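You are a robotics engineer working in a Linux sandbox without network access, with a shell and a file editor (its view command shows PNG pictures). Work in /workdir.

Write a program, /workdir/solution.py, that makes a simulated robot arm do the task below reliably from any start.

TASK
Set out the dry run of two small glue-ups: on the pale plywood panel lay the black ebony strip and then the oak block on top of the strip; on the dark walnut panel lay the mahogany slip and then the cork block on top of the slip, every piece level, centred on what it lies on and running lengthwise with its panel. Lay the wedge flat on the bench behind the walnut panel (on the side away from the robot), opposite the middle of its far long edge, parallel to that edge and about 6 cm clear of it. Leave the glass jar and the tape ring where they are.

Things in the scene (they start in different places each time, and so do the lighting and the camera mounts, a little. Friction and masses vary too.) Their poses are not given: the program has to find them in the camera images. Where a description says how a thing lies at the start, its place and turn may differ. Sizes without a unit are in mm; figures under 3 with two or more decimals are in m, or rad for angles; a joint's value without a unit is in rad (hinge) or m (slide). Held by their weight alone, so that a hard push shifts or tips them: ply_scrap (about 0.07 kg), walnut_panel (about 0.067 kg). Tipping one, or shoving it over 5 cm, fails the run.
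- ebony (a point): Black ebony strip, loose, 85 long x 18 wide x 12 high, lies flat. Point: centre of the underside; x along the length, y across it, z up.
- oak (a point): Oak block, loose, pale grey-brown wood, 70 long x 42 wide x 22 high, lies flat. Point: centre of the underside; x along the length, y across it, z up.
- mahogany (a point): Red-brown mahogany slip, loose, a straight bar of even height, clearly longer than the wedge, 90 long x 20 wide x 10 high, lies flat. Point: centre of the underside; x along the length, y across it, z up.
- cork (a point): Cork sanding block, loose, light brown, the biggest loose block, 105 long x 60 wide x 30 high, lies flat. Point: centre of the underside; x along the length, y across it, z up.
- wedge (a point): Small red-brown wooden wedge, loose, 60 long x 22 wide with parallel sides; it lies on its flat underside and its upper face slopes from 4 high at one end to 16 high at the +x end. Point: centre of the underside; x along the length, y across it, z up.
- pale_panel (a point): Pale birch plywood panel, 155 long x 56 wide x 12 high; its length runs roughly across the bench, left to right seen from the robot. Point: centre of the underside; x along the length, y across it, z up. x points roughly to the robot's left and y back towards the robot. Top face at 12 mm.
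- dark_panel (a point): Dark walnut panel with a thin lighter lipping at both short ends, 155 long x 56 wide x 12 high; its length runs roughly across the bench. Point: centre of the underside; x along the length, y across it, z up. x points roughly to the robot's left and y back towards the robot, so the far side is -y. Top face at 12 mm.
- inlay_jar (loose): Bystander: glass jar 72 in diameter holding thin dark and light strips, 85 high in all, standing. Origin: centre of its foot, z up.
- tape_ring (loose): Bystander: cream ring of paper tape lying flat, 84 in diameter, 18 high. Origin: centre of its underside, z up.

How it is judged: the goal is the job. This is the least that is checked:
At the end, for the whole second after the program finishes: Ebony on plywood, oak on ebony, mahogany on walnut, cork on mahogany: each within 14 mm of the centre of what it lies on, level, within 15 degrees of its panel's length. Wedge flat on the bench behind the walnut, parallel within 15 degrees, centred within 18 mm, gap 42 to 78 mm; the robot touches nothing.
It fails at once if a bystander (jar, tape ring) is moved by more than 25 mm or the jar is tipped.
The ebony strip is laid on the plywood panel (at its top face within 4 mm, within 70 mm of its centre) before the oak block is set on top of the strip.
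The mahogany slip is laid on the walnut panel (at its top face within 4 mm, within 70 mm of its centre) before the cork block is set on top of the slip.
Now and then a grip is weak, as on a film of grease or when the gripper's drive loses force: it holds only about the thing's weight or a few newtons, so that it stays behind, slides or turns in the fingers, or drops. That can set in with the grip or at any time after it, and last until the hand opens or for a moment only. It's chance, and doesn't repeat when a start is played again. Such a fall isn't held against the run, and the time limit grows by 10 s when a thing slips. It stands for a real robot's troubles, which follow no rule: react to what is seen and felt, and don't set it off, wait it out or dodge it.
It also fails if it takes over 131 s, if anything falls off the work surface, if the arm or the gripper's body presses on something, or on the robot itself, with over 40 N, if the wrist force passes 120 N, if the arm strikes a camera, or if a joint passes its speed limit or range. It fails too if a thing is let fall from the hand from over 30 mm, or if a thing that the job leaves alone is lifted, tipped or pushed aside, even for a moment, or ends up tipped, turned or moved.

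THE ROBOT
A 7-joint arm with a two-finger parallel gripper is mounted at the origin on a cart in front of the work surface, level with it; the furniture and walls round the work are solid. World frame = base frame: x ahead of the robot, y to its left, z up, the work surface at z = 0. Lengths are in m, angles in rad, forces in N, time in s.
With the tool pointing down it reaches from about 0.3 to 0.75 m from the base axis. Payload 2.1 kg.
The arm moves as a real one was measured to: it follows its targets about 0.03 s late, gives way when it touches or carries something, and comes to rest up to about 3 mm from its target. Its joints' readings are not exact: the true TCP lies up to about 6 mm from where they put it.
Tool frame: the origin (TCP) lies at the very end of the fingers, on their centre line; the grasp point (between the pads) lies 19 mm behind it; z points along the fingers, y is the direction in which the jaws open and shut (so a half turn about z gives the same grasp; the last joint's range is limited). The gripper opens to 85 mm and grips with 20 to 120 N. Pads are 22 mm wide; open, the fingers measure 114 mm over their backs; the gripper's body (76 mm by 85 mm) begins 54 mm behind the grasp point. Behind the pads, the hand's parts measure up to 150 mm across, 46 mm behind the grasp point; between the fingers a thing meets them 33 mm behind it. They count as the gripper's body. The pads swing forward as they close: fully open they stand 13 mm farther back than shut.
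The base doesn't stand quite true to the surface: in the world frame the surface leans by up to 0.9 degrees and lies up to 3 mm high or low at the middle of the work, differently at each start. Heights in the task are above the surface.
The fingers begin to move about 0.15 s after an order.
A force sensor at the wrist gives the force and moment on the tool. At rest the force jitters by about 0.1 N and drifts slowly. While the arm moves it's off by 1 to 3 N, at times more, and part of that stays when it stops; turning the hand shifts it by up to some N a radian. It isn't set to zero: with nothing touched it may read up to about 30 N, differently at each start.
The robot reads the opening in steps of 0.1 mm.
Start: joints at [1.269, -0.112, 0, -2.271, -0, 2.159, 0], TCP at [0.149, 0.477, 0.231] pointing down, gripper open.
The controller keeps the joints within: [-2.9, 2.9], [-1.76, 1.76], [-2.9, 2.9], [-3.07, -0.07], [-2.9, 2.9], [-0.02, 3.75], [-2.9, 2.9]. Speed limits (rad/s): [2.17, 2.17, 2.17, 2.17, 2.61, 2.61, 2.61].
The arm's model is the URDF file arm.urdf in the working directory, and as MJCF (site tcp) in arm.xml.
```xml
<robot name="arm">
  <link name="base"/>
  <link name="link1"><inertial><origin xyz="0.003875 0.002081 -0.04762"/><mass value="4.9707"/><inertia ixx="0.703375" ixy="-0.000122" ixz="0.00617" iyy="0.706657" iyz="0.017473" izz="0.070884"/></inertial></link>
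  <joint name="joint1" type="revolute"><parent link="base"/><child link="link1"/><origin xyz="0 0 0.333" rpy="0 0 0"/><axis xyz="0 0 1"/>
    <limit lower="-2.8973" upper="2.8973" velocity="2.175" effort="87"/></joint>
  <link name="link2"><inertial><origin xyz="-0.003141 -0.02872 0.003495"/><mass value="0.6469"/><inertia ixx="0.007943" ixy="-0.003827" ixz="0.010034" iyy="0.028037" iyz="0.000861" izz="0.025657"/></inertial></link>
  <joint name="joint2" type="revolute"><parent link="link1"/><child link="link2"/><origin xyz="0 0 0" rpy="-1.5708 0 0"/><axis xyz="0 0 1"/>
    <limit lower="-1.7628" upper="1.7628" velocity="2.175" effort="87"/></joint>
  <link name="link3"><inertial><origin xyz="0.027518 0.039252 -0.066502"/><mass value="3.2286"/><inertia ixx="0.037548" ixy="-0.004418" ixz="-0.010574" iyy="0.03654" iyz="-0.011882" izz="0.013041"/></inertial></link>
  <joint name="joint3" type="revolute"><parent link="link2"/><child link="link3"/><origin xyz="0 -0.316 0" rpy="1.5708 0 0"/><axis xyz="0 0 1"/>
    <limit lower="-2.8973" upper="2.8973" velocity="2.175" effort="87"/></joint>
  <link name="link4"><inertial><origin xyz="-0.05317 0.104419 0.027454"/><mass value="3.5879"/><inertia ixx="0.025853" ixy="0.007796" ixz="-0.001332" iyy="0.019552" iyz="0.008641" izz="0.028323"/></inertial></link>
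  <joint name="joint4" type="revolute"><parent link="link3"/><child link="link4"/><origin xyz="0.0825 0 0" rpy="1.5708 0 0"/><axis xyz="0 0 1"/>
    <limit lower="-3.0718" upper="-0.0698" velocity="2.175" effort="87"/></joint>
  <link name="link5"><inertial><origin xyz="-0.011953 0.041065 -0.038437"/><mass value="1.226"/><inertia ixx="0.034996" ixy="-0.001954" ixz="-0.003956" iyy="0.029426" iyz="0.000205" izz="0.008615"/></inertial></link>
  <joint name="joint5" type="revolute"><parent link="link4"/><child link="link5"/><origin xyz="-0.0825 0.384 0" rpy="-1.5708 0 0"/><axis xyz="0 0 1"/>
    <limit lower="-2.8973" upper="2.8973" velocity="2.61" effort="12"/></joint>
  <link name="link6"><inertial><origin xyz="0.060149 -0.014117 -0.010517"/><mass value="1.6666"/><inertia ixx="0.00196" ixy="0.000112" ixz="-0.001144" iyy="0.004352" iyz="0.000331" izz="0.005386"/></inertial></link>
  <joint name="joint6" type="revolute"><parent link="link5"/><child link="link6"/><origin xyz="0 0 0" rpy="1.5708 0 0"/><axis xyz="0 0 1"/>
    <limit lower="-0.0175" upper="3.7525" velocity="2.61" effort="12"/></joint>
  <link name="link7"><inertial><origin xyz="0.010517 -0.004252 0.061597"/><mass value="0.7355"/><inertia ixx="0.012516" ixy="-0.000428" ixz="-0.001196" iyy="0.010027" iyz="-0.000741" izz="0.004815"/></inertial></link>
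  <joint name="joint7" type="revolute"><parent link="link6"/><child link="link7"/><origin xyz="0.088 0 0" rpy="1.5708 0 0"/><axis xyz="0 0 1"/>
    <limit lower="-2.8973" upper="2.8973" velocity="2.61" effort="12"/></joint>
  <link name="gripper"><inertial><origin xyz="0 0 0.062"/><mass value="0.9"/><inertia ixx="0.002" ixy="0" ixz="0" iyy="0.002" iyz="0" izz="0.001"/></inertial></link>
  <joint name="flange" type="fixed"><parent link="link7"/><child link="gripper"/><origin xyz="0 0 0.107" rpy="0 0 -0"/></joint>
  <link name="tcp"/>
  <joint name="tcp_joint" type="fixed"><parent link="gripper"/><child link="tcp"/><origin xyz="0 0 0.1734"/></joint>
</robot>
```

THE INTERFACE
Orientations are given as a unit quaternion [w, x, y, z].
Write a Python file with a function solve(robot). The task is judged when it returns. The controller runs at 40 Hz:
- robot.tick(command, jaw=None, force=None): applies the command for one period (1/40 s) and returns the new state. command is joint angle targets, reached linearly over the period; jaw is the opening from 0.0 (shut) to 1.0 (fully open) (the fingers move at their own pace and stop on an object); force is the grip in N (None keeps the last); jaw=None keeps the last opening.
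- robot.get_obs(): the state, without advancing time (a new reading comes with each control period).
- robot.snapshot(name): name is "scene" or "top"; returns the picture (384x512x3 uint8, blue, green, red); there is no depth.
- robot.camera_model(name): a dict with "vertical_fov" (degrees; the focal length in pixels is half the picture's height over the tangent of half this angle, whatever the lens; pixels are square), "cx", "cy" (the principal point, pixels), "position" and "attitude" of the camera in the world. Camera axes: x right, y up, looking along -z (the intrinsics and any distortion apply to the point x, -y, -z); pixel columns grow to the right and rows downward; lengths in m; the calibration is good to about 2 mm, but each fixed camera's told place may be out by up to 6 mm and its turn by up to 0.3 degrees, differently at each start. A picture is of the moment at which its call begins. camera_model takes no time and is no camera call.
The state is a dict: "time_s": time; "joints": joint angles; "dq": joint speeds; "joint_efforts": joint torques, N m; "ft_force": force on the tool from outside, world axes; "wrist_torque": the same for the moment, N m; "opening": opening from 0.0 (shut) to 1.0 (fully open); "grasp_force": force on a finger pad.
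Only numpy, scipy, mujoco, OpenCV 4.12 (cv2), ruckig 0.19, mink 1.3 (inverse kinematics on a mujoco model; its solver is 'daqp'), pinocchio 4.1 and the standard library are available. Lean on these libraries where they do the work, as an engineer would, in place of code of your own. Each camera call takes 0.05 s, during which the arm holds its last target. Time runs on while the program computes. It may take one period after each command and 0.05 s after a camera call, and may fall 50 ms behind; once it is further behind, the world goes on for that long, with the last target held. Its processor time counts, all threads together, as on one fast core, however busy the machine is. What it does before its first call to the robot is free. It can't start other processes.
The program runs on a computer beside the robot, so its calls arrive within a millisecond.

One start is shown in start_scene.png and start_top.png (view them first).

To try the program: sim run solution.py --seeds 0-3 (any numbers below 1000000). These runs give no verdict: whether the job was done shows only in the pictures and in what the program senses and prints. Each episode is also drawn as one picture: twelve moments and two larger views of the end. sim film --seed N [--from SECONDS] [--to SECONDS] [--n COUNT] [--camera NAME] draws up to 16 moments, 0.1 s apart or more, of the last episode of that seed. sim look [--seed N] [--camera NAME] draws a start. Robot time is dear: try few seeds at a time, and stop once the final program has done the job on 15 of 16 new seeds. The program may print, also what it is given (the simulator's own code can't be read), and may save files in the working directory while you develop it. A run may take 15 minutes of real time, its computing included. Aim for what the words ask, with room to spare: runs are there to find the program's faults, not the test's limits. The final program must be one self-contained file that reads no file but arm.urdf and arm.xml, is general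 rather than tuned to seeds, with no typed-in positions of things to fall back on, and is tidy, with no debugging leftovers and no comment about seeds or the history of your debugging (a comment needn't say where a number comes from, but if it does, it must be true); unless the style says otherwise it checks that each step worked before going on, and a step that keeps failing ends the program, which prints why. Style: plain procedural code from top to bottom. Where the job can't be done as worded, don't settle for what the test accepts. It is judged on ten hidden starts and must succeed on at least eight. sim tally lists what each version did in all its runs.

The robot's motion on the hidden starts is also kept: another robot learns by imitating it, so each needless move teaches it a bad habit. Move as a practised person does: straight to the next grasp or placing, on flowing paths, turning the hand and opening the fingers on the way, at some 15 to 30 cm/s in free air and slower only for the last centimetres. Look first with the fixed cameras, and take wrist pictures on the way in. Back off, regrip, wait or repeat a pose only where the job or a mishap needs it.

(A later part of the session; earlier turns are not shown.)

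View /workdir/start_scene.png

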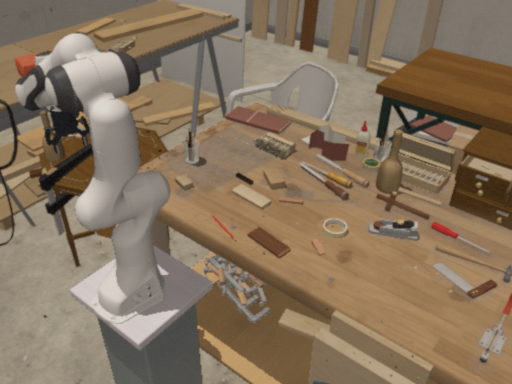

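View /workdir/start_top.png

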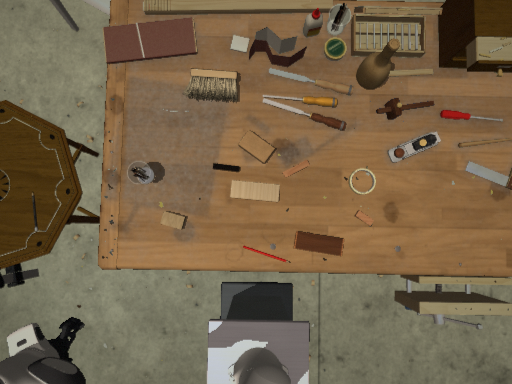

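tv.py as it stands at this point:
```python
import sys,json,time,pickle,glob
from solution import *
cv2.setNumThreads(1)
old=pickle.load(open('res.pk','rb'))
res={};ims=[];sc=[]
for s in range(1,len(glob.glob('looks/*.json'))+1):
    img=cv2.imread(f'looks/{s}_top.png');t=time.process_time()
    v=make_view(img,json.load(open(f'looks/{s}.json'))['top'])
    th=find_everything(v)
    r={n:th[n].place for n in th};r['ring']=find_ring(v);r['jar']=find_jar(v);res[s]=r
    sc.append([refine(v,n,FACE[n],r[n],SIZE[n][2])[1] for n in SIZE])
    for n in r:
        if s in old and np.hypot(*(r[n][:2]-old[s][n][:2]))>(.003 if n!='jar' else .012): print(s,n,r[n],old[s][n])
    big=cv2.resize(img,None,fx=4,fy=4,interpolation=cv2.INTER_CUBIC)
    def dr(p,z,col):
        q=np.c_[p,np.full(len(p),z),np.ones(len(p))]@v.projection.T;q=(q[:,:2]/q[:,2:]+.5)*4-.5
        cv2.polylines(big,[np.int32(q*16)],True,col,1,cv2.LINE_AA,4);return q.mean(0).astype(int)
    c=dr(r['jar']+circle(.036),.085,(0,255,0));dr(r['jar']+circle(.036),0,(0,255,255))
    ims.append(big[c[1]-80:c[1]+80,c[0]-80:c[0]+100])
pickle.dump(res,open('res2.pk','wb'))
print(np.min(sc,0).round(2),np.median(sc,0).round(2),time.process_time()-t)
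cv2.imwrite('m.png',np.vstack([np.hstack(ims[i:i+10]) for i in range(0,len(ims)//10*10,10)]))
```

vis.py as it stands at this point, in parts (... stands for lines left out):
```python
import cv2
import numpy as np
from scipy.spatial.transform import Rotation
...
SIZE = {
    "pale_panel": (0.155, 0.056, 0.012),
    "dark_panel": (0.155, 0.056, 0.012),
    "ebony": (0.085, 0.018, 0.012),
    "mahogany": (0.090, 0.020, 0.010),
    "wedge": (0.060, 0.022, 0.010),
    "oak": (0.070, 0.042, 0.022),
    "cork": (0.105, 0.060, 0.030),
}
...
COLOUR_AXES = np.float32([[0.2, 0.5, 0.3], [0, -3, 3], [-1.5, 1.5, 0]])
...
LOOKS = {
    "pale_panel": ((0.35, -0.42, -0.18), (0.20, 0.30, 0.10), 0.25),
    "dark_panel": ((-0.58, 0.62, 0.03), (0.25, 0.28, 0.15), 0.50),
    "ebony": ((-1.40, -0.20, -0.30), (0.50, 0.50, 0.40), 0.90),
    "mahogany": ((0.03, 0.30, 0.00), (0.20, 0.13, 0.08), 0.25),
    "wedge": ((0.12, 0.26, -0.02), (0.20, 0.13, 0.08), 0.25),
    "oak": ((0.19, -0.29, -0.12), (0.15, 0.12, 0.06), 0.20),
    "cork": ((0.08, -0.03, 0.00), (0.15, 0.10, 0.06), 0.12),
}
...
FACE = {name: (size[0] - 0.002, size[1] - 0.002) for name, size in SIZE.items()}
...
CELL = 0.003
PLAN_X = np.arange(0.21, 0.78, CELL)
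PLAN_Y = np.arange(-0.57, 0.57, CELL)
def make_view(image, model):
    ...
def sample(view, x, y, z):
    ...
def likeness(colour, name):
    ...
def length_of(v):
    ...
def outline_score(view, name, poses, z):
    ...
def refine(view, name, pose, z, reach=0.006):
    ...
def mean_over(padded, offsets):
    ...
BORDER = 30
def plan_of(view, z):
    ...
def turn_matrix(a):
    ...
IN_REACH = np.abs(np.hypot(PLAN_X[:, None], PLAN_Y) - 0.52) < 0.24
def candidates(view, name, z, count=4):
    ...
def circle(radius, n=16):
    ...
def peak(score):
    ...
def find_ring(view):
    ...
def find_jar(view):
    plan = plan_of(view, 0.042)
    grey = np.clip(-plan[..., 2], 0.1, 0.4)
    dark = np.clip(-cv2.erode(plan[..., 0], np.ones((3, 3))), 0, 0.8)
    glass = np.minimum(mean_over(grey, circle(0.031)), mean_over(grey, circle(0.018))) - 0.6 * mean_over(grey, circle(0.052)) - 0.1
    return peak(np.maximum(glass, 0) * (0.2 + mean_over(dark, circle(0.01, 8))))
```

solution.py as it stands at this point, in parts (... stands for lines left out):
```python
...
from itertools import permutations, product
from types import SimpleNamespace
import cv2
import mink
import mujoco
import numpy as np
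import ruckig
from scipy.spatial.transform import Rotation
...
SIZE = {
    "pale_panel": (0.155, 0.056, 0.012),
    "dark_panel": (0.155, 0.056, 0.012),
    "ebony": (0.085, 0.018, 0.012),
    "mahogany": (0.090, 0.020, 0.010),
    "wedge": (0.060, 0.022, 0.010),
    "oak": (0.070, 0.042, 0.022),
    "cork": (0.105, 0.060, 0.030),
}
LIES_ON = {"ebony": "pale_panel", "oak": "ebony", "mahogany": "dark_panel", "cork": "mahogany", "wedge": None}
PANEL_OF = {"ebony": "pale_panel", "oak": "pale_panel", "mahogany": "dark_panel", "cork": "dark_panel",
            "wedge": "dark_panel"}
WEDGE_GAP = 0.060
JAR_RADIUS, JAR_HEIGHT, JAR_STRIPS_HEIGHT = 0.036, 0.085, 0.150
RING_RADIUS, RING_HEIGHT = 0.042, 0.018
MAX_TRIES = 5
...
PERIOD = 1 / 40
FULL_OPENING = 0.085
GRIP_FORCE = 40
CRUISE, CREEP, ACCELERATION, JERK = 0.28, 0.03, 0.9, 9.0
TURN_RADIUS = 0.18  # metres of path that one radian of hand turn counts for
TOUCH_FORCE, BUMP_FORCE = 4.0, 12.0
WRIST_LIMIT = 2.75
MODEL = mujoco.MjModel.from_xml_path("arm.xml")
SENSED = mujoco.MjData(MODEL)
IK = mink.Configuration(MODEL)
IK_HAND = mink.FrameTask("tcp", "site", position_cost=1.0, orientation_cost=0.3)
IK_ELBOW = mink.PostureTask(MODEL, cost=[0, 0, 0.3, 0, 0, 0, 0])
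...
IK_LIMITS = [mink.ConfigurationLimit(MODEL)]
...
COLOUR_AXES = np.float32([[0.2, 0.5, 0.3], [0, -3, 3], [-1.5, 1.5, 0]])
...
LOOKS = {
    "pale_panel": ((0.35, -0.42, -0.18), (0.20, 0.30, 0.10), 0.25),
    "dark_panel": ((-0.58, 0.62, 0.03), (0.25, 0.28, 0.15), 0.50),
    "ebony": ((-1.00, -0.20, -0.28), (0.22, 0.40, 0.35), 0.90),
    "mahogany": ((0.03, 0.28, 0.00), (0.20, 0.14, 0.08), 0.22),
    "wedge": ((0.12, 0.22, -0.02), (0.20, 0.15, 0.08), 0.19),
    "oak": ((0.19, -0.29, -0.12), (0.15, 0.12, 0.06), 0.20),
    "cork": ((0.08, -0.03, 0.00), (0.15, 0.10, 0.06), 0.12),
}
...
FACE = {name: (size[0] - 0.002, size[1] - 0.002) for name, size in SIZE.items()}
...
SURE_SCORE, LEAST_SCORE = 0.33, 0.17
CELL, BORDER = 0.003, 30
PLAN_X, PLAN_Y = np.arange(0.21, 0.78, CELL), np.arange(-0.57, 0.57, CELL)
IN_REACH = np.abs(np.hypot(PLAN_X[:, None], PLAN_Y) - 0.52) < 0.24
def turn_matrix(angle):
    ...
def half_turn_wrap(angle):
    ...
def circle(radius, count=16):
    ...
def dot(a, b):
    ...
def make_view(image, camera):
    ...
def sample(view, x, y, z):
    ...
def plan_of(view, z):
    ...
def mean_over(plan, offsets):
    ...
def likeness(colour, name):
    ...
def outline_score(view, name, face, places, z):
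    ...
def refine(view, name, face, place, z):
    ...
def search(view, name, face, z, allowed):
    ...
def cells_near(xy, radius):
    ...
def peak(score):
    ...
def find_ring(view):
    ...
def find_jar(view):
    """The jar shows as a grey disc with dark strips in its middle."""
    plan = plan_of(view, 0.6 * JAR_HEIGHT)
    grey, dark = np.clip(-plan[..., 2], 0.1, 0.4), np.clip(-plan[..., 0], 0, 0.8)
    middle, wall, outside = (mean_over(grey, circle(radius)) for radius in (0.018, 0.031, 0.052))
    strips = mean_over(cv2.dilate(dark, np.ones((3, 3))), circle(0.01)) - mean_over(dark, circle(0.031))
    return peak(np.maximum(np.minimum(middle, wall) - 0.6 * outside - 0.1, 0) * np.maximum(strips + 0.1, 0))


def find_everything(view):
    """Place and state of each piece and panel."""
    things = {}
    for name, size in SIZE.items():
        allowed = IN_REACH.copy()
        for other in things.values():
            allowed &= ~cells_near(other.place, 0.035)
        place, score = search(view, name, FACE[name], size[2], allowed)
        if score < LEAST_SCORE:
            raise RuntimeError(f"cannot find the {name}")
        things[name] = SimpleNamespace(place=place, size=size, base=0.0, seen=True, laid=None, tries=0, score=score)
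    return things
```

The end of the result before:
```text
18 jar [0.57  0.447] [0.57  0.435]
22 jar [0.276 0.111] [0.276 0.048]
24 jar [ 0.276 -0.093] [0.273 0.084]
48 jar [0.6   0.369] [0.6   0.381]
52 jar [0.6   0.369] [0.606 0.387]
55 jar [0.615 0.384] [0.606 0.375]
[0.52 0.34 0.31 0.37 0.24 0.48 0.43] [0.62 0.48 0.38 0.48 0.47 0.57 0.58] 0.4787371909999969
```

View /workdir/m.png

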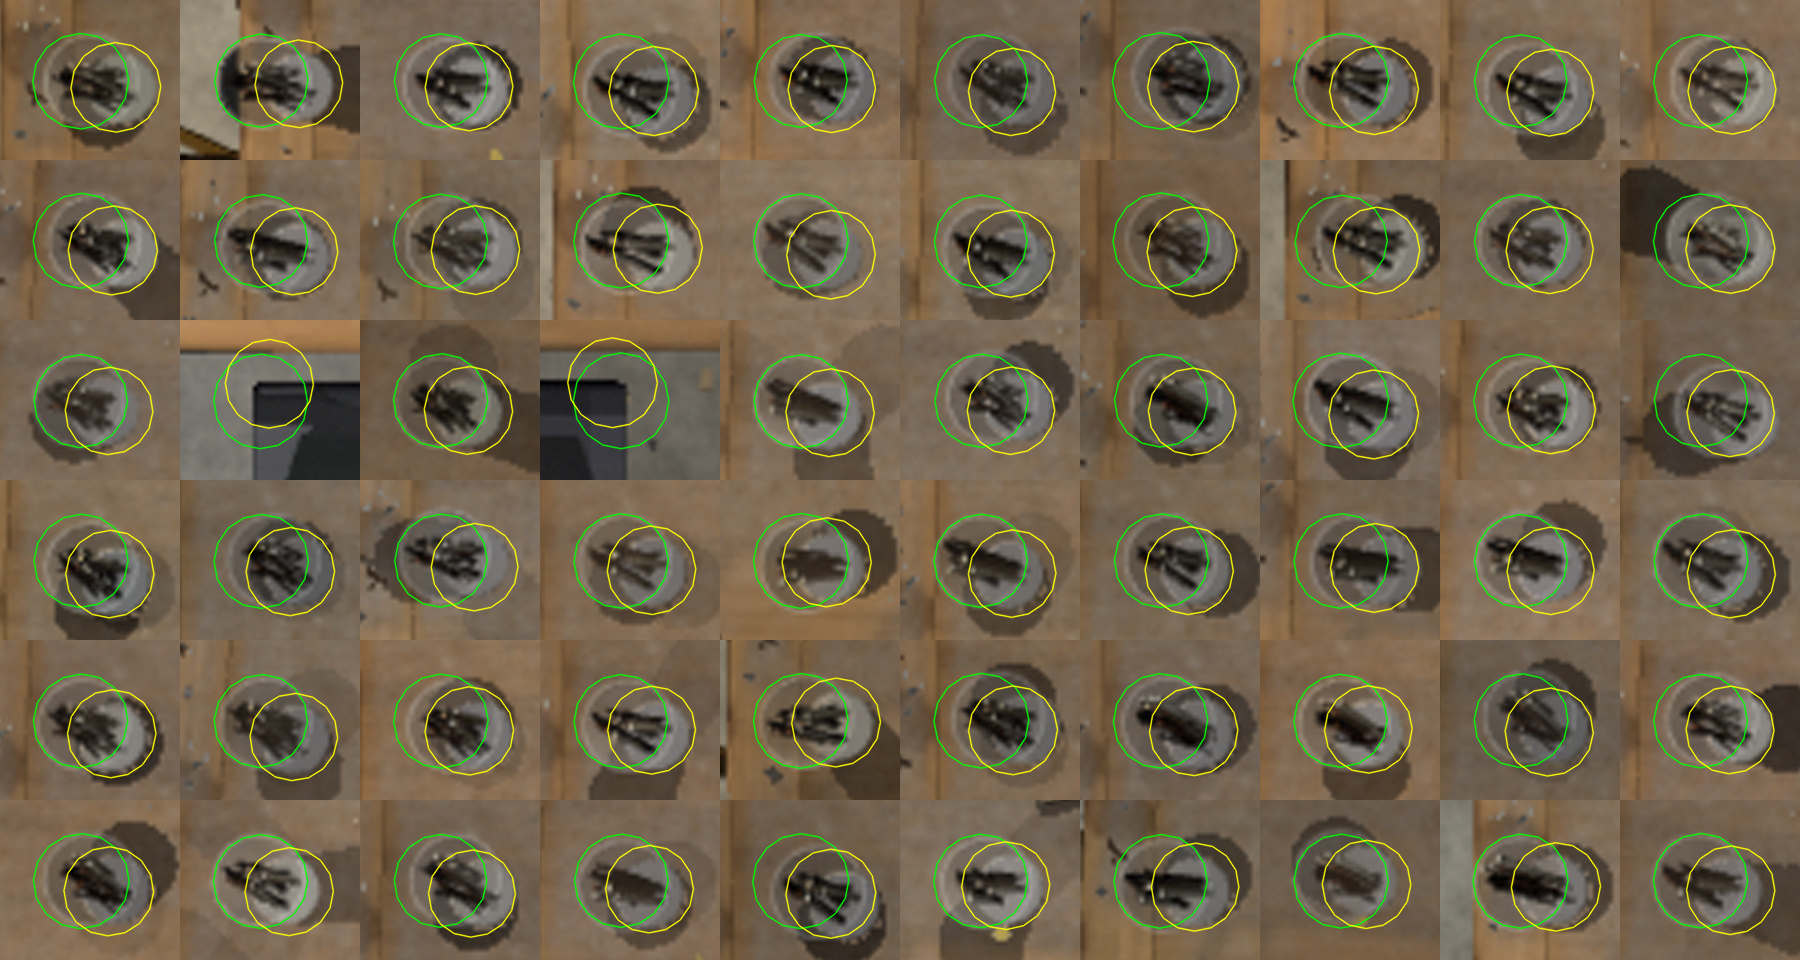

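```bash
cd /workdir; python3 - <<'E'
s=open('part1.py').read()
a=s.index("    grey, dark = np.clip(-plan");b=s.index("def find_everything")
s=s[:a]+'''    grey = np.clip(-plan[..., 2], 0.1, 0.4)
    middle, wall, outside = (mean_over(grey, circle(radius)) for radius in (0.018, 0.031, 0.052))
    thin_and_dark = cv2.morphologyEx(plan[..., 0], cv2.MORPH_BLACKHAT, np.ones((9, 9)))
    strips = np.minimum(mean_over(cv2.blur(thin_and_dark, (5, 5)), circle(0.008)), 0.2)
    return peak(np.maximum(np.minimum(middle, wall) - 0.6 * outside - 0.1, 0) * strips)


'''+s[b:]
open('part1.py','w').write(s);open('solution.py','w').write(s)
E
python3 tv.py
cat > part2.py <<'E'


# ------------------------------------------------------------------------------------ the bench

def nearness(a, b):
    """Covariance of the camera-to-arm offset: a constant, a lean and a little local variation."""
    a, b = a[:, None] - [0.5, 0], b[None] - [0.5, 0]
    return 0.0045 ** 2 + 0.009 ** 2 * dot(a, b) + 0.0012 ** 2 * np.exp(-dot(a - b, a - b) / 0.15 ** 2)


def offset_at(world, xy):
    """Arm frame minus camera frame at the points xy, from the measurements so far; and the doubt in z."""
    xy = np.atleast_2d(xy)[:, :2]
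    rows = np.reshape(world.measurements, (-1, 6))
    where, direction, value = rows[:, :2], rows[:, 2:5], rows[:, 5]
    inverse = np.linalg.inv(nearness(where, where) * (direction @ direction.T) + 0.0008 ** 2 * np.eye(len(rows)))
    link = nearness(xy, where)
    height_link = link[0] * direction[:, 2]
    doubt = np.sqrt(nearness(xy[:1], xy[:1]).item() - height_link @ inverse @ height_link)
    return (link * (inverse @ value)) @ direction, doubt


def to_arm(world, points):
    points = np.atleast_2d(points)
    return points + offset_at(world, points)[0]


def outline(place, size, spacing=0.006):
    """Points round a rectangle's edge and along its middle."""
    along, across = (np.linspace(-extent / 2, extent / 2, int(extent / spacing) + 2) for extent in size[:2])
    local = np.r_[list(product(along, (across[0], 0, across[-1]))), list(product((along[0], along[-1]), across))]
    return place[:2] + local @ turn_matrix(place[2]).T


def distance_to(place, size, xy):
    """Distance of points from a rectangle, negative inside."""
    over = np.abs((xy - place[:2]) @ turn_matrix(place[2])) - np.divide(size[:2], 2)
    return np.linalg.norm(np.maximum(over, 0), axis=-1) + np.minimum(over.max(axis=-1), 0)


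def at_height(xy, z):
    return np.c_[xy, np.full(len(xy), z)]


def top_of(thing):
    return thing.base + thing.size[2]


def obstacles(world, leave_out=()):
    """Points on the upper edges of everything on the bench, in the arm's frame."""
    points = [at_height(outline(thing.place, thing.size), top_of(thing))
              for name, thing in world.things.items() if name not in leave_out]
    points += [at_height(world.jar + circle(JAR_RADIUS + 0.006, 32), share * JAR_HEIGHT) for share in (0.3, 0.7, 1.05)]
    points += [at_height(world.jar + circle(0.02), z) for z in np.linspace(JAR_HEIGHT, JAR_STRIPS_HEIGHT, 3)]
    points.append(at_height(world.ring + circle(RING_RADIUS + 0.002, 40), RING_HEIGHT + 0.002))
    return to_arm(world, np.concatenate(points))


def goal_of(world, name):
    """Where the piece belongs, and the height of its underside there."""
    panel = world.things[PANEL_OF[name]]
    if name == "wedge":
        behind = turn_matrix(panel.place[2])[:, 1]
        behind *= np.sign(behind[0]) * (panel.size[1] / 2 + WEDGE_GAP + SIZE[name][1] / 2)
        return panel.place + [*behind, 0], 0.0
    support = world.things[LIES_ON[name]]
    return np.r_[support.place[:2], panel.place[2]], top_of(support)


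def misplacement(world, name):
    """The piece's distance from its goal along and across the panel, and its turn."""
    goal, _ = goal_of(world, name)
    error = world.things[name].place - goal
    return np.r_[error[:2] @ turn_matrix(goal[2]), half_turn_wrap(error[2])]


def in_place(world, name):
    thing = world.things[name]
    along, across, turn = np.abs(misplacement(world, name))
    is_block = LIES_ON[name] in LIES_ON
    return (thing.size == SIZE[name] and abs(thing.base - goal_of(world, name)[1]) < 0.001
            and np.hypot(along, across) < (0.012 if name == "wedge" else 0.009)
            and (across < 0.007 or not is_block) and turn < np.radians(8))


# ------------------------------------------------------------------------------------ the arm

def hand_turn(pose):
    return Rotation.from_euler("ZYX", pose[..., 3:]).as_matrix()


def joints_for(pose, guess, rounds=2):
    rotation = mink.SO3.from_matrix(hand_turn(pose) @ np.diag([1.0, -1, -1]))
    IK_HAND.set_target(mink.SE3.from_rotation_and_translation(rotation, pose[:3]))
    IK.update(guess)
    for _ in range(rounds):
        IK.integrate_inplace(mink.solve_ik(IK, [IK_HAND, IK_ELBOW], 1.0, "daqp", 1e-6, limits=IK_LIMITS), 1.0)
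    return IK.q


def tcp_of(joints):
    SENSED.qpos = joints
    mujoco.mj_kinematics(MODEL, SENSED)
    return SENSED.site("tcp").xpos.copy()


def wrist_angle(pose):
    return np.arctan2(pose[1], pose[0]) - pose[3]


def pad_setback(opening):
    """How far the fingertips stand behind the TCP: they swing on links, 13 mm back when fully open."""
    return 0.0572 - np.sqrt(0.0575 ** 2 - (opening / 2 - 0.0055) ** 2)


def hand_boxes(opening):
    """Fingers, linkage, body and wrist as boxes (low corner, high corner); y is mirrored, z is up from the TCP."""
    half = opening / 2
    return [((-0.011, half, pad_setback(opening)), (0.011, half + 0.009, 0.06)),
            ((-0.014, half, pad_setback(opening) + 0.015), (0.014, half + 0.0145, 0.06)),
            ((-0.02, -0.075, 0.05), (0.02, max(0.065, half + 0.033), 0.11)),
            ((-0.043, -0.043, 0.073), (0.043, 0.043, 0.2)),
            ((-0.06, -0.06, 0.16), (0.06, 0.06, 0.4))]


def clearance(poses, boxes, points):
    """For each hand pose, the least distance from the boxes to the points."""
    poses = np.atleast_2d(poses)
    local = np.float32((points - poses[:, None, :3]) @ hand_turn(poses))
    local[..., 1] = np.abs(local[..., 1])
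    least = np.full(len(poses), np.inf)
    for low, high in np.float32(boxes):
        x, y, z = (np.maximum(low[i] - local[..., i], local[..., i] - high[i]) for i in range(3))
        outside = np.sqrt(np.maximum(x, 0) ** 2 + np.maximum(y, 0) ** 2 + np.maximum(z, 0) ** 2)
        least = np.minimum(least, (outside + np.minimum(np.maximum(np.maximum(x, y), z), 0)).min(axis=1))
    return least


def arch(start, end, rise, fall, height, swerve):
    """A path straight up by `rise`, over at `height` on rounded corners, and straight down by `fall`."""
    span = end[:2] - start[:2]
    distance = np.linalg.norm(span)
    corner = min(0.5, 0.07 / max(distance, 1e-6))
    first, last = start[2] + rise, end[2] + fall
    leave, arrive = (max(height, first) if rise else first), (max(height, last) if fall else last)
    bend = np.linspace(0, 1, 12)
    share = np.r_[0, corner * bend ** 2, np.linspace(corner, 1 - corner, 14)[1:-1], 1 - corner * (1 - bend) ** 2, 1]
    z = leave + (arrive - leave) * share
    z[1:13] -= min(leave - first, 0.06) * (1 - bend) ** 2
    z[-13:-1] -= min(arrive - last, 0.06) * bend ** 2
    z[0], z[-1] = start[2], end[2]
    path = start + np.outer(share, end - start)
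    path[:, 2] = z
    path[:, :2] -= swerve * np.outer(4 * share * (1 - share), (start[:2] + end[:2]) / np.linalg.norm(start[:2] + end[:2]))
    return path


def clear_path(start, end, rise, fall, boxes, points):
    """The lowest arch that keeps clear, bent towards the robot if that spares a climb over the jar."""
    distance = np.linalg.norm(end[:2] - start[:2])
    lowest = (end[2] + fall if fall else start[2] + rise)
    lowest = max(lowest, start[2] + rise if rise else 0) + min(0.02, 0.006 + 0.1 * distance)
    best, best_room = None, -np.inf
    for extra, swerve in ((0, 0), (0.012, 0), (0.025, 0), (0.045, 0), (0.02, 0.04), (0.045, 0.07), (0.08, 0), (0.14, 0)):
        path = arch(start, end, rise, fall, lowest + extra, swerve)
        tested = path[3:-3:2]
        from_ends = np.minimum(*(np.linalg.norm(tested[:, :2] - pose[:2], axis=1) for pose in (start, end)))
        room = (clearance(tested, boxes, points) - np.minimum(0.018, 0.003 + 0.4 * from_ends)).min()
        if room > best_room + 0.002:
            best, best_room = path, room
        if room >= 0:
            return path
    return best


def timed(path, creep):
    """The path at the control rate, and the step from which its last `creep` metres are taken slowly."""
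    steps = np.diff(path, axis=0) * [1, 1, 1, TURN_RADIUS, TURN_RADIUS, TURN_RADIUS]
    way = np.r_[0, np.cumsum(np.linalg.norm(steps, axis=1) + 1e-9)]
    plan, profile = ruckig.InputParameter(1), ruckig.Trajectory(1)
    plan.current_position, plan.target_position = [0], [max(way[-1] - creep, 1e-3)]
    plan.target_velocity = [CREEP if creep else 0]
    plan.max_velocity, plan.max_acceleration, plan.max_jerk = [CRUISE], [ACCELERATION], [JERK]
    ruckig.Ruckig(1).calculate(plan, profile)
    times = np.arange(PERIOD, profile.duration + creep / CREEP + PERIOD, PERIOD)
    gone = [profile.at_time(min(t, profile.duration))[0][0] + CREEP * max(t - profile.duration, 0) for t in times]
    return np.column_stack([np.interp(gone, way, axis) for axis in path.T]), int(profile.duration / PERIOD)


def tick(arm, pose, trim=False):
    """One control period towards the pose. Trimming takes out the arm's steady lag in x and y."""
    arm.joints = joints_for(pose + np.r_[arm.trim, 0, 0, 0, 0], arm.joints)
    arm.obs = arm.robot.tick(arm.joints, jaw=arm.jaw / FULL_OPENING, force=GRIP_FORCE)
    arm.tcp = tcp_of(arm.obs["joints"])
    if trim:
        arm.trim = np.clip(arm.trim + 0.12 * (arm.pose[:2] - arm.tcp[:2]), -0.005, 0.005)
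    arm.pose = pose


def opening_of(arm):
    return arm.obs["opening"] * FULL_OPENING


def is_empty(arm):
    return opening_of(arm) < 0.006


def follow(arm, path, creep=0.0, jaw=None, holding=False):
    """Run along the path. Returns "lost" if the piece left the fingers, "touched" on contact, else "arrived"."""
    poses, slow_from = timed(path, creep)
    forces = []
    for step, pose in enumerate(poses):
        if jaw is not None and step >= 0.2 * slow_from:
            arm.jaw = jaw
        lowering = np.linalg.norm(pose[:2] - poses[-1, :2]) < 0.01 and pose[2] < arm.pose[2]
        tick(arm, pose, trim=np.linalg.norm(arm.pose[:2] - poses[-1, :2]) < 0.0005)
        forces.append(arm.obs["ft_force"][2])
        if holding and is_empty(arm):
            brake(arm, poses[step:])
            return "lost"
        if lowering and step > 8:
            if forces[-1] - np.median(forces[-12:-2]) > (TOUCH_FORCE if step > slow_from else BUMP_FORCE):
                return "touched"
    return "arrived"


def brake(arm, poses):
    """Come to rest along the remaining poses."""
    for step in np.cumsum(np.linspace(1, 0, 10)[1:-1]):
        tick(arm, np.array([np.interp(step, np.arange(len(poses)), axis) for axis in poses.T]))


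def ease_to(arm, z, steps=6):
    start = arm.pose
    for share in np.linspace(0, 1, steps + 1)[1:]:
        tick(arm, np.r_[start[:2], start[2] + (z - start[2]) * share * share * (3 - 2 * share), start[3:]])


def close_fingers(arm):
    """Wait until the closing fingers have stopped."""
    before = opening_of(arm)
    for step in range(60):
        tick(arm, arm.pose)
        if abs(opening_of(arm) - before) < 0.0002 and (arm.obs["grasp_force"] > GRIP_FORCE / 2 or step > 24):
            break
        before = opening_of(arm)


def open_fingers(world, arm, opening):
    """Open, using the moment of rest for a picture."""
    arm.jaw = opening
    tick(arm, arm.pose)
    look(world, arm)
    for _ in range(40):
        if opening_of(arm) > opening - 0.005:
            break
        tick(arm, arm.pose)


# ------------------------------------------------------------------------------------ looking

def in_sight(world, joints, points):
    """Which of the points the overhead camera can see past the arm."""
    tcp = tcp_of(joints)
    shoulder, upper, elbow, wrist, head, flange = (
        SENSED.body(link).xpos for link in ("link2", "link3", "link4", "link5", "link7", "gripper"))
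    limbs = ((shoulder, upper, 0.075), (upper, elbow, 0.08), (elbow, wrist, 0.075), (wrist, head, 0.07),
             (head, flange, 0.06), (flange, tcp + 0.3 * (flange - tcp), 0.07))
    centres = np.concatenate([np.linspace(a, b, 7) for a, b, _ in limbs]) - world.eye
    radii = np.repeat([radius for _, _, radius in limbs], 7)
    rays = points - world.eye
    rays /= np.linalg.norm(rays, axis=1, keepdims=True)
    return (np.sqrt(np.maximum(dot(centres, centres) - (rays @ centres.T) ** 2, 0)) > radii).all(axis=1)


def watch_points(thing):
    """The points that must be in sight to check on a piece."""
    return at_height(outline(thing.place, np.add(thing.size, 2 * thing.doubt), 0.03), thing.base)


def rest_height(world, name, xy):
    """The height of whatever lies under the point."""
    return max([top_of(thing) for other, thing in world.things.items()
                if other != name and LIES_ON.get(other) != name and thing.doubt < 0.02
                and distance_to(thing.place, thing.size, xy) < 0], default=0.0)


def find_again(world, view, name):
    """Update a piece from a picture. Returns whether it was found."""
    thing = world.things[name]
    place, score = refine(view, name, FACE[name], thing.place, thing.base + SIZE[name][2])
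    size = SIZE[name]
    if score < SURE_SCORE:
        allowed = IN_REACH & cells_near(thing.place, thing.doubt + 0.04)
        for other, alike in (("wedge", "mahogany"), ("mahogany", "wedge")):
            if name == other:
                allowed &= ~cells_near(world.things[alike].place, 0.025)
        place, score = max((place, score), search(view, name, FACE[name], size[2] + thing.base, allowed),
                           key=lambda fit: fit[1])
    if score < LEAST_SCORE:
        return False
    thing.base = rest_height(world, name, place[:2])
    thing.place, _ = refine(view, name, FACE[name], place, thing.base + size[2])
    thing.size, thing.doubt = size, 0.0
    if thing.laid is not None:
        across = turn_matrix(thing.laid[2])[:, 1]
        offset = thing.laid[:2] - thing.place[:2]
        expected = offset_at(world, thing.place)[0][0, :2]
        if np.linalg.norm(offset - expected) < 0.016 and abs(half_turn_wrap(thing.laid[2] - thing.place[2])) < 0.07:
            world.measurements.append([*thing.place[:2], *across, 0, offset @ across])
        thing.laid = None
    along, across, turn = misplacement(world, name)
    print(f"{arm_time(world):5.1f} s  {name} seen {along * 1000:+.1f} mm along, {across * 1000:+.1f} mm across, "
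          f"{np.degrees(turn):+.1f} deg from its goal (fit {score:.2f})")
    return True


def arm_time(world):
    return world.robot.get_obs()["time_s"]


def look(world, arm):
    """Check on the pieces that have not been seen since they moved, as far as the arm does not hide them."""
    due = [name for name, thing in world.things.items()
           if thing.doubt and name != world.held and in_sight(world, arm.joints, watch_points(thing)).all()]
    if due:
        view = make_view(arm.robot.snapshot("top"), arm.robot.camera_model("top"))
        for name in due:
            if not find_again(world, view, name):
                print(f"{name} is not where it was expected")
                world.things[name].doubt += 0.08


def step_aside(world, arm, names, boxes):
    """Move the least that lets the camera see the named pieces."""
    wanted = np.concatenate([watch_points(world.things[name]) for name in names])
    points = obstacles(world, [world.held])
    bearing, reach = np.arctan2(arm.pose[1], arm.pose[0]), np.linalg.norm(arm.pose[:2])
    spots = [np.r_[turn_matrix(bearing + swing)[:, 0] * radius, max(arm.pose[2], 0.11), arm.pose[3] + swing, 0, 0]
             for swing in np.arange(-1.8, 1.81, 0.12) for radius in {0.34, 0.42, min(reach, 0.6)}
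             if abs(bearing + swing) < 1.3]
    spots.sort(key=lambda spot: np.linalg.norm(spot[:2] - arm.pose[:2]))
    most = 0
    for spot in spots:
        joints = joints_for(spot, arm.joints + (arm.pose[3] - spot[3]) * -np.eye(7)[0], rounds=3)
        share = in_sight(world, joints, wanted).mean()
        if share > most and clearance(spot, boxes, points)[0] > 0.03:
            best, most = spot, share
        if most == 1:
            break
    return follow(arm, clear_path(arm.pose, best, arm.rise, 0, boxes, points), holding=world.held is not None)


# ------------------------------------------------------------------------------------ picking and placing

def hand_pose(world, place, z, shift, pitch):
    """The hand holding a piece at the place: `shift` along it, leaning by `pitch`, its lowest edge at z."""
    xy = place[:2] + turn_matrix(place[2])[:, 0] * shift
    return np.r_[to_arm(world, [*xy, z + 0.011 * abs(np.sin(pitch))])[0], place[2], pitch, 0]


def underneath(world, place, base):
    return [name for name, thing in world.things.items() if top_of(thing) <= base + 0.001]


def plan_grasp(world, arm, name, goal, goal_base):
    """Choose the grasp: central and upright unless something is in the way, and with the least turning."""
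    thing = world.things[name]
    length, width, height = thing.size
    turn = half_turn_wrap(goal[2] - thing.place[2])
    nearest = arm.pose[3] + half_turn_wrap(thing.place[2] - arm.pose[3])
    ways = []
    for yaw, swing in product((nearest, nearest - np.pi, nearest + np.pi), (turn, turn - np.copysign(np.pi, turn))):
        source, target = np.r_[thing.place[:2], yaw], np.r_[goal[:2], yaw + swing]
        if max(abs(np.arctan2(p[1], p[0]) - p[2]) for p in (source, target)) < WRIST_LIMIT:
            ways.append((abs(yaw - arm.pose[3]) + 1.5 * abs(swing), source, target))
    _, source, target = min(ways, key=lambda way: way[0])

    tip = 0.002 if height < 0.02 else 0.007
    round_source = obstacles(world, [name] + underneath(world, source, thing.base))
    round_target = obstacles(world, [name] + underneath(world, target, goal_base))
    release = min(width + 0.014, FULL_OPENING)
    options = [(abs(share) + abs(pitch) + 20 * (0.026 - spare), share * length, pitch, min(width + spare, FULL_OPENING))
               for share, pitch, spare in product((0, -0.13, 0.13, -0.26, 0.26), (0, -0.25, 0.25, -0.5, 0.5), (0.026, 0.016))]
    best = None
    for effort, shift, pitch, opening in sorted(options):
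        pick = hand_pose(world, source, thing.base + tip, shift, pitch)
        put = hand_pose(world, target, goal_base + tip, shift, pitch)
        room = min(clearance(pick + np.outer((0, 0.02, 0.05), np.eye(6)[2]), hand_boxes(opening), round_source).min(),
                   clearance(put + np.outer((0, 0.02, 0.05), np.eye(6)[2]), hand_boxes(release), round_target).min())
        merit = min(room, 0.008) - 0.006 * effort
        if best is None or merit > best.merit:
            best = SimpleNamespace(merit=merit, room=room, source=source, target=target, shift=shift, pitch=pitch,
                                   opening=opening, release=release, tip=tip)
        if room >= 0.008:
            break
    return best


def lowered(pose, depth):
    return pose - depth * np.eye(6)[2]


def pick_up(world, arm, name, grasp):
    """Go to the piece and close on it. Thin pieces are gripped just above where the fingertips touch down."""
    thing = world.things[name]
    feel = thing.size[2] < 0.02
    pose = hand_pose(world, grasp.source, thing.base + (0 if feel else grasp.tip), grasp.shift, grasp.pitch)
    doubt = offset_at(world, thing.place)[1]
    margin = 0.003 + 2.2 * doubt
    beyond = margin + pad_setback(grasp.opening) + 0.004 if feel else 0
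    path = clear_path(arm.pose, pose, arm.rise, thing.size[2] + 0.006 + doubt, hand_boxes(grasp.opening), obstacles(world))
    result = follow(arm, np.r_[path, [lowered(pose, beyond)]], beyond + margin if feel else 0, jaw=grasp.opening)
    arm.rise = thing.size[2] + 0.006
    if result == "touched":
        touch = arm.tcp[2] + pad_setback(grasp.opening)
        if touch - pose[2] > margin + 0.003:
            print(f"the fingers met something above the {name}")
            return False
        surface = touch - 0.011 * abs(np.sin(grasp.pitch)) - thing.base - (0 if feel else grasp.tip)
        if feel:
            world.measurements.append([*thing.place[:2], 0, 0, 1, surface])
        arm.jaw = 0.0
        ease_to(arm, touch + grasp.tip)
    arm.jaw = 0.0
    tick(arm, arm.pose)
    look(world, arm)
    close_fingers(arm)
    print(f"{arm_time(world):5.1f} s  {name}: {result}, width {opening_of(arm)*1000:.1f} force {arm.obs['grasp_force']:.0f} err {np.round((arm.tcp-pose[:3])*1000,1)} room {grasp.room*1000:.0f} {grasp.shift:.3f} {grasp.pitch}")
    if abs(opening_of(arm) - thing.size[1]) > 0.004:
        print(f"the grip on the {name} is {opening_of(arm) * 1000:.0f} mm wide")
        open_fingers(world, arm, grasp.opening)
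        return False
    grasp.tip = arm.tcp[2] - hand_pose(world, grasp.source, thing.base, grasp.shift, grasp.pitch)[2]
    return True


def carried_box(thing, grasp):
    length, width, height = thing.size
    sag = abs(np.sin(grasp.pitch)) * length / 2
    return (-length / 2 - grasp.shift, -width / 2, -grasp.tip - 0 * sag), (length / 2 - grasp.shift, width / 2, height)


def put_down(world, arm, name, grasp, base):
    """Carry the piece to the grasp's target, lower it until it is felt to rest, and let go."""
    thing = world.things[name]
    pose = hand_pose(world, grasp.target, base + grasp.tip, grasp.shift, grasp.pitch)
    margin = 0.003 + 2.2 * offset_at(world, grasp.target)[1]
    boxes = hand_boxes(thing.size[1]) + [carried_box(thing, grasp)]
    path = clear_path(arm.pose, pose, 0.008, margin + 0.004, boxes, obstacles(world, [name]))
    result = follow(arm, np.r_[path, [lowered(pose, margin + 0.004)]], 2 * margin + 0.004, holding=True)
    if result == "lost":
        return False
    print(f"{arm_time(world):5.1f} s  {name} put: {result}, width {opening_of(arm)*1000:.1f} force {arm.obs['grasp_force']:.0f} err {np.round((arm.tcp-pose[:3])*1000,1)}")
    if result == "touched" and abs(arm.tcp[2] - pose[2]) < margin:
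        world.measurements.append([*grasp.target[:2], 0, 0, 1, arm.tcp[2] - pose[2] + offset_at(world, grasp.target)[0][0, 2]])
    thing.laid = np.r_[arm.tcp[:2] - turn_matrix(pose[3])[:, 0] * grasp.shift, pose[3]]
    thing.place, thing.base, thing.doubt = grasp.target, base, 0.006
    open_fingers(world, arm, grasp.release)
    arm.rise = thing.size[2] - grasp.tip + 0.006
    return True


def plan_order(world, arm, names):
    """The order with the least travel in which every goal is ready when its turn comes."""
    goals = {name: goal_of(world, name if name == "wedge" else {"oak": "ebony", "cork": "mahogany"}.get(name, name))[0]
             for name in names}
    before = {name: {LIES_ON[name]} for name in names}
    if "wedge" in names:
        spot = outline(goals["wedge"], SIZE["wedge"])
        before["wedge"] = {name for name in names if name != "wedge"
                           and distance_to(world.things[name].place, world.things[name].size, spot).min() < 0.03}

    def travel(order):
        total, here = 0, arm.pose[:2]
        for i, name in enumerate(order):
            if before[name] & set(order[i:]):
                return np.inf
            total += np.linalg.norm(world.things[name].place[:2] - here)
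            total += 0.5 * (i > 0 and order[i - 1] == LIES_ON[name])  # leave time to see the strip first
            here = goals[name][:2]
        return total

    return min(permutations(names), key=travel)


def set_out(world, arm):
    while True:
        todo = [name for name in LIES_ON if not in_place(world, name)]
        unseen = [name for name in LIES_ON if world.things[name].doubt]
        if not todo and not unseen:
            return
        lost = [name for name in unseen if name in todo or world.things[name].doubt > 0.02]
        if lost or not todo:
            step_aside(world, arm, lost or unseen, hand_boxes(arm.jaw))
            arm.rise = 0
            look(world, arm)
            world.looks += 1
            if world.looks > 8:
                raise RuntimeError("cannot see")
            continue
        name = plan_order(world, arm, todo)[0]
        thing = world.things[name]
        thing.tries += 1
        if thing.tries > MAX_TRIES:
            raise RuntimeError(f"the {name} is still not in place after {MAX_TRIES} tries")
        goal, base = goal_of(world, name)
        grasp = plan_grasp(world, arm, name, goal, base)
        if not pick_up(world, arm, name, grasp):
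            thing.doubt = 0.02
            continue
        world.held = name
        goal, base = goal_of(world, name)
        grasp.target[:2] = goal[:2]
        if not put_down(world, arm, name, grasp, base):
            print(f"{arm_time(world):5.1f} s  the {name} slipped out")
            thing.place, thing.base, thing.doubt = np.r_[arm.tcp[:2], arm.pose[3]], 0.0, 0.05
            arm.rise = 0.02
        world.held = None


def solve(robot):
    obs = robot.get_obs()
    joints = np.array(obs["joints"])
    tcp = tcp_of(joints)
    yaw = np.arctan2(SENSED.site("tcp").xmat[3], SENSED.site("tcp").xmat[0])
    arm = SimpleNamespace(robot=robot, obs=obs, joints=joints, tcp=tcp, pose=np.r_[tcp, yaw, 0, 0],
                          trim=np.zeros(2), jaw=FULL_OPENING, rise=0.0)
    camera = robot.camera_model("top")
    view = make_view(robot.snapshot("top"), camera)
    try:
        world = SimpleNamespace(things=find_everything(view), jar=find_jar(view), ring=find_ring(view), robot=robot,
                                eye=np.array(camera["position"]), measurements=[], held=None, looks=0)
        set_out(world, arm)
        print("all five pieces are in place")
        print(np.round(np.array(world.measurements),4))
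    except RuntimeError as reason:
        print(f"stopped: {reason}")
E
sed -i 's/base=0.0, seen=True, laid=None, tries=0, score=score)/base=0.0, doubt=0.0, laid=None, tries=0)/' part1.py
cat part1.py part2.py > solution.py
cat > wrap.py <<'E'

import time as _t, pickle as _p, traceback as _tb
_solve=solve
class _R:
    def __init__(s,r): s.r=r;s.log=[];s.pics=[]
    def tick(s,c,jaw=None,force=None):
        o=s.r.tick(c,jaw=jaw,force=force);s.log.append((np.array(c),jaw,o));return o
    def get_obs(s): return s.r.get_obs()
    def camera_model(s,n): return s.r.camera_model(n)
    def snapshot(s,n):
        i=s.r.snapshot(n);s.pics.append((n,s.r.get_obs(),i));return i
def solve(robot):
    r=_R(robot);tag=str(int(abs(robot.camera_model('top')['position'][0])*1e7)%100000);print('tag',tag)
    try: _solve(r)
    except Exception: print(_tb.format_exc())
    _p.dump((r.log,r.pics,robot.camera_model('top')),open(f'data/run_{tag}.pk','wb'))
E
cat > fake.py <<'E'
# kinematic stand-in to shake out exceptions and plan-time cost without robot time
import sys,json,time,io,contextlib,numpy as np,cv2,solution as S
class F:
    def __init__(s,seed):
        s.seed=seed;s.q=np.array([1.269,-0.112,0,-2.271,0,2.159,0]);s.t=0;s.o=.085;s.log=[];s.last=time.process_time();s.slow=0
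    def get_obs(s): return dict(time_s=s.t,joints=s.q.copy(),opening=s.o/.085,grasp_force=40 if s.o<=s.w+1e-4 else 0,ft_force=np.array([0,0,s.f]))
    w=0;f=0
    def camera_model(s,n): return json.load(open(f'looks/{s.seed}.json'))[n]
    def snapshot(s,n): s.t+=.05;return cv2.imread(f'looks/{s.seed}_{n}.png')
    def tick(s,c,jaw=None,force=None):
        if s.log: s.slow=max(s.slow,time.process_time()-s.last)
        s.log.append(np.array(c));s.q=np.array(c);s.t+=.025
        s.o=max(s.w,s.o+np.clip(jaw*.085-s.o,-.003,.003));z=S.tcp_of(c)[2]+S.pad_setback(s.o)
        s.f=max(0,s.floor-z)*8000;s.last=time.process_time();return s.get_obs()
    floor=0
pu,pd=S.pick_up,S.put_down
def pick(w,a,n,g):
    r.w=w.things[n].size[1];r.floor=w.things[n].base+.011*abs(np.sin(g.pitch));info.append(f'{n[:3]}'+(f'(room{g.room*1000:.0f} sh{g.shift*1000:.0f} p{g.pitch} o{g.opening*1000:.0f})' if g.room<.008 or g.shift or g.pitch else ''));return pu(w,a,n,g)
def put(w,a,n,g,b):
    r.floor=b+g.tip+S.pad_setback(r.w)+.011*abs(np.sin(g.pitch));x=pd(w,a,n,g,b);r.floor=0;r.w=0;return x
def fa(w,v,n): w.things[n].doubt=0;info.append('['+n[:3]+']');return True
sa=S.step_aside
def aside(*a): info.append('ASIDE');return sa(*a)
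S.pick_up,S.put_down,S.find_again,S.step_aside=pick,put,fa,aside
for seed in range(int(sys.argv[1]),int(sys.argv[2])+1):
    r=F(seed);info=[];b=io.StringIO()
    with contextlib.redirect_stdout(b): S.solve(r)
    Q=np.array(r.log);P=np.array([S.tcp_of(q) for q in Q])
    print(seed,f't{r.t:.0f} dq{(np.abs(np.diff(Q,axis=0))*40/np.array([2.17]*4+[2.61]*3)).max():.2f} q7[{Q[:,6].min():.1f},{Q[:,6].max():.1f}] zmax{P[120:-60,2].max():.2f} cpu{r.slow:.2f}',' '.join(info),'' if 'all five' in b.getvalue() else b.getvalue())
E
python3 fake.py 1 60
```

```text
2 jar [0.273 0.081] [0.525 0.48 ]
6 jar [0.276 0.099] [0.6   0.378]
8 jar [0.594 0.414] [0.594 0.426]
22 jar [0.531 0.522] [0.276 0.048]
24 jar [0.276 0.099] [0.273 0.084]
30 jar [0.603 0.378] [0.615 0.39 ]
52 jar [0.6   0.369] [0.606 0.387]
[0.52 0.34 0.31 0.37 0.24 0.48 0.43] [0.62 0.48 0.38 0.48 0.47 0.57 0.58] 0.46795872999999943
1 t22 dq0.51 q7[-2.7,-0.0] zmax0.07 cpu0.01 wed ebo [wed] mah(room8 sh0 p0 o46) [ebo] oak [mah] cor [oak] ASIDE [cor] 
2 t22 dq0.51 q7[-2.2,-0.0] zmax0.08 cpu0.04 mah cor [mah] ebo [cor] wed(room4 sh0 p0 o48) [ebo] oak [wed] ASIDE [oak] 
3 t23 dq0.45 q7[-2.1,-0.0] zmax0.09 cpu0.01 ebo(room12 sh22 p0 o44) mah [ebo] oak [mah] wed [oak] cor [wed] ASIDE [cor] 
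4 t20 dq0.56 q7[-2.4,-0.0] zmax0.07 cpu0.01 ebo oak mah [ebo] [oak] wed cor [mah] [wed] ASIDE [cor] 
5 t21 dq0.58 q7[-2.0,-0.0] zmax0.08 cpu0.04 ebo oak mah [ebo] [oak] cor [mah] wed(room4 sh0 p0 o48) ASIDE [wed] [cor] 
6 t21 dq0.57 q7[-2.5,-0.0] zmax0.08 cpu0.04 ebo oak [ebo] mah [oak] cor [mah] wed(room4 sh0 p0 o48) [cor] ASIDE [wed] 
7 t23 dq0.55 q7[-2.7,-0.0] zmax0.08 cpu0.04 mah cor [mah] ebo [cor] oak wed(room4 sh0 p0 o48) [ebo] [oak] ASIDE [wed] 
8 t20 dq0.46 q7[-2.4,-0.0] zmax0.08 cpu0.04 ebo mah [ebo] cor wed(room4 sh0 p0 o48) oak [mah] [wed] [cor] ASIDE [oak] 
9 t21 dq0.53 q7[-1.9,-0.0] zmax0.08 cpu0.04 mah ebo [mah] cor [ebo] wed(room4 sh0 p0 o48) oak [wed] [cor] ASIDE [oak] 
10 t21 dq0.59 q7[-2.1,-0.0] zmax0.07 cpu0.01 ebo wed [ebo] mah [wed] oak [mah] cor [oak] ASIDE [cor] 
11 t21 dq0.53 q7[-2.1,-0.0] zmax0.08 cpu0.04 mah cor [mah] ebo [cor] oak wed(room4 sh0 p0 o48) [ebo] [oak] ASIDE [wed] 
12 t22 dq0.53 q7[-2.0,-0.0] zmax0.08 cpu0.03 mah ebo [mah] cor [ebo] oak [cor] wed(room4 sh0 p0 o48) [oak] ASIDE [wed] 
13 t21 dq0.53 q7[-2.1,-0.0] zmax0.08 cpu0.01 mah ebo [mah] wed [ebo] oak [wed] cor [oak] ASIDE [cor] 
14 t21 dq0.46 q7[-2.3,-0.0] zmax0.07 cpu0.01 ebo wed [ebo] mah [wed] oak [mah] cor [oak] ASIDE [cor] 
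15 t23 dq0.40 q7[-2.4,-0.0] zmax0.07 cpu0.01 mah ebo [mah] oak [ebo] wed(room10 sh8 p0 o48) [oak] cor [wed] ASIDE [cor] 
16 t21 dq0.53 q7[-2.4,-0.0] zmax0.08 cpu0.01 mah ebo [mah] wed [ebo] cor oak [wed] [cor] ASIDE [oak] 
17 t23 dq0.56 q7[-2.0,-0.0] zmax0.08 cpu0.01 wed mah [wed] ebo [mah] cor [ebo] oak [cor] ASIDE [oak] 
18 t21 dq0.54 q7[-2.7,-0.0] zmax0.08 cpu0.04 ebo mah [ebo] cor(room8 sh27 p0.5 o76) [mah] wed(room4 sh0 p0 o48) oak [wed] [cor] ASIDE [oak] 
19 t24 dq0.52 q7[-2.0,-0.0] zmax0.08 cpu0.03 ebo mah [ebo] cor wed(room4 sh0 p0 o48) [mah] [cor] oak [wed] ASIDE [oak] 
20 t23 dq0.56 q7[-2.3,-0.0] zmax0.07 cpu0.01 wed ebo [wed] mah [ebo] oak [mah] cor [oak] ASIDE [cor] 
21 t20 dq0.55 q7[-1.9,-0.0] zmax0.07 cpu0.01 ebo oak mah [ebo] [oak] wed cor ASIDE [mah] [wed] [cor] 
22 t22 dq0.60 q7[-2.5,-0.0] zmax0.08 cpu0.01 wed mah [wed] ebo(room10 sh11 p0 o44) [mah] cor [ebo] oak [cor] ASIDE [oak] 
23 t22 dq0.56 q7[-2.2,-0.0] zmax0.07 cpu0.01 wed mah [wed] ebo [mah] oak cor [ebo] [oak] ASIDE [cor] 
24 t23 dq0.57 q7[-2.7,-0.0] zmax0.08 cpu0.01 mah wed ebo [mah] [wed] cor [ebo] oak [cor] ASIDE [oak] 
25 t22 dq0.59 q7[-2.4,-0.0] zmax0.08 cpu0.01 ebo wed [ebo] mah [wed] oak [mah] cor [oak] ASIDE [cor] 
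26 t22 dq0.54 q7[-2.6,-0.0] zmax0.09 cpu0.04 mah cor ebo [mah] [cor] oak [ebo] wed(room4 sh0 p0 o48) [oak] ASIDE [wed] 
27 t21 dq0.54 q7[-2.6,-0.0] zmax0.08 cpu0.01 mah ebo [mah] oak wed [ebo] [oak] cor [wed] ASIDE [cor] 
28 t24 dq0.50 q7[-1.9,2.6] zmax0.08 cpu0.01 mah wed [mah] ebo [wed] cor [ebo] oak [cor] ASIDE [oak] 
29 t20 dq0.58 q7[-2.4,-0.0] zmax0.07 cpu0.01 ebo mah [ebo] wed oak [wed] [mah] cor [oak] ASIDE [cor] 
30 t22 dq0.60 q7[-2.6,-0.0] zmax0.07 cpu0.01 wed mah ebo [mah] [wed] oak [ebo] cor [oak] ASIDE [cor] 
31 t22 dq0.56 q7[-2.6,-0.0] zmax0.08 cpu0.01 wed ebo [wed] mah [ebo] cor oak [mah] [cor] ASIDE [oak] 
32 t22 dq0.58 q7[-2.3,-0.0] zmax0.07 cpu0.01 wed ebo [wed] mah [ebo] oak [mah] cor [oak] ASIDE [cor] 
33 t22 dq0.47 q7[-2.3,-0.0] zmax0.08 cpu0.04 mah cor ebo [mah] [cor] oak wed(room4 sh0 p0 o48) [ebo] [oak] ASIDE [wed] 
34 t23 dq0.57 q7[-2.3,-0.0] zmax0.08 cpu0.04 ebo mah [ebo] cor [mah] oak [cor] wed(room4 sh8 p0.25 o48) [oak] ASIDE [wed] 
35 t23 dq0.54 q7[-2.5,-0.0] zmax0.08 cpu0.04 ebo mah [ebo] cor [mah] wed(room4 sh0 p0.25 o48) oak [wed] [cor] ASIDE [oak] 
36 t21 dq0.55 q7[-2.3,-0.0] zmax0.07 cpu0.01 ebo oak [ebo] mah [oak] wed cor ASIDE [mah] [wed] [cor] 
37 t21 dq0.55 q7[-2.1,-0.0] zmax0.07 cpu0.01 ebo oak [ebo] mah [oak] wed cor [wed] ASIDE [mah] [cor] 
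38 t21 dq0.50 q7[-2.1,-0.0] zmax0.07 cpu0.01 mah wed [mah] ebo [wed] oak cor [ebo] [oak] ASIDE [cor] 
39 t21 dq0.62 q7[-2.0,-0.0] zmax0.08 cpu0.04 mah cor ebo [mah] [cor] wed(room4 sh0 p0 o48) [ebo] oak [wed] ASIDE [oak] 
40 t22 dq0.60 q7[-2.0,-0.0] zmax0.07 cpu0.01 ebo mah [ebo] oak [mah] wed [oak] cor ASIDE [wed] [cor] 
41 t21 dq0.52 q7[-2.0,-0.0] zmax0.07 cpu0.01 mah wed [mah] ebo [wed] oak [ebo] cor [oak] ASIDE [cor] 
42 t22 dq0.62 q7[-2.5,-0.0] zmax0.07 cpu0.01 mah ebo [mah] oak wed [ebo] [oak] cor [wed] ASIDE [cor] 
43 t21 dq0.60 q7[-2.3,-0.0] zmax0.07 cpu0.01 ebo mah [ebo] oak [mah] wed [oak] cor ASIDE [wed] [cor] 
44 t22 dq0.60 q7[-2.0,-0.0] zmax0.08 cpu0.01 wed mah [wed] ebo [mah] cor [ebo] oak [cor] ASIDE [oak] 
45 t21 dq0.54 q7[-1.8,-0.0] zmax0.07 cpu0.01 ebo wed [ebo] mah [wed] oak [mah] cor [oak] ASIDE [cor] 
46 t24 dq0.58 q7[-2.2,-0.0] zmax0.08 cpu0.04 mah ebo [mah] oak cor [ebo] [oak] wed(room3 sh-16 p0 o48) [cor] ASIDE [wed] 
47 t22 dq0.53 q7[-2.7,-0.0] zmax0.08 cpu0.01 mah wed [mah] ebo [wed] oak(room7 sh0 p0 o68) [ebo] cor [oak] ASIDE [cor] 
48 t22 dq0.52 q7[-2.0,-0.0] zmax0.08 cpu0.03 mah ebo [mah] cor [ebo] wed(room4 sh0 p0 o48) [cor] oak [wed] ASIDE [oak] 
49 t22 dq0.56 q7[-2.2,-0.0] zmax0.08 cpu0.01 wed mah [wed] ebo [mah] oak cor [ebo] [oak] ASIDE [cor] 
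50 t23 dq0.54 q7[-2.2,-0.0] zmax0.08 cpu0.01 wed mah [wed] ebo [mah] cor [ebo] oak [cor] ASIDE [oak] 
51 t20 dq0.59 q7[-2.3,-0.0] zmax0.07 cpu0.01 ebo oak [ebo] mah [oak] wed cor [mah] [wed] ASIDE [cor] 
52 t21 dq0.57 q7[-2.3,-0.0] zmax0.08 cpu0.01 mah ebo [mah] oak wed [ebo] [oak] cor [wed] ASIDE [cor] 
53 t21 dq0.59 q7[-2.4,-0.0] zmax0.08 cpu0.01 wed mah ebo [mah] [wed] cor [ebo] oak [cor] ASIDE [oak] 
54 t22 dq0.49 q7[-2.5,-0.0] zmax0.08 cpu0.04 ebo oak [ebo] mah [oak] cor [mah] wed(room4 sh0 p0 o48) ASIDE [wed] [cor] 
55 t22 dq0.59 q7[-2.4,-0.0] zmax0.07 cpu0.01 ebo wed [ebo] mah oak [mah] [wed] cor [oak] ASIDE [cor] 
56 t22 dq0.46 q7[-2.5,-0.0] zmax0.08 cpu0.01 mah ebo [mah] oak [ebo] wed [oak] cor [wed] ASIDE [cor] 
57 t21 dq0.49 q7[-2.4,-0.0] zmax0.08 cpu0.04 ebo mah [ebo] cor [mah] oak [cor] wed(room4 sh8 p0 o48) [oak] ASIDE [wed] 
58 t23 dq0.52 q7[-2.1,-0.0] zmax0.08 cpu0.04 mah cor [mah] ebo [cor] oak wed(room4 sh0 p0 o48) [ebo] [oak] ASIDE [wed] 
59 t23 dq0.58 q7[-1.8,-0.0] zmax0.07 cpu0.01 wed ebo [wed] mah [ebo] oak [mah] cor [oak] ASIDE [cor] 
60 t20 dq0.57 q7[-2.3,-0.0] zmax0.07 cpu0.01 mah ebo [mah] oak [ebo] wed [oak] cor ASIDE [wed] [cor]
```

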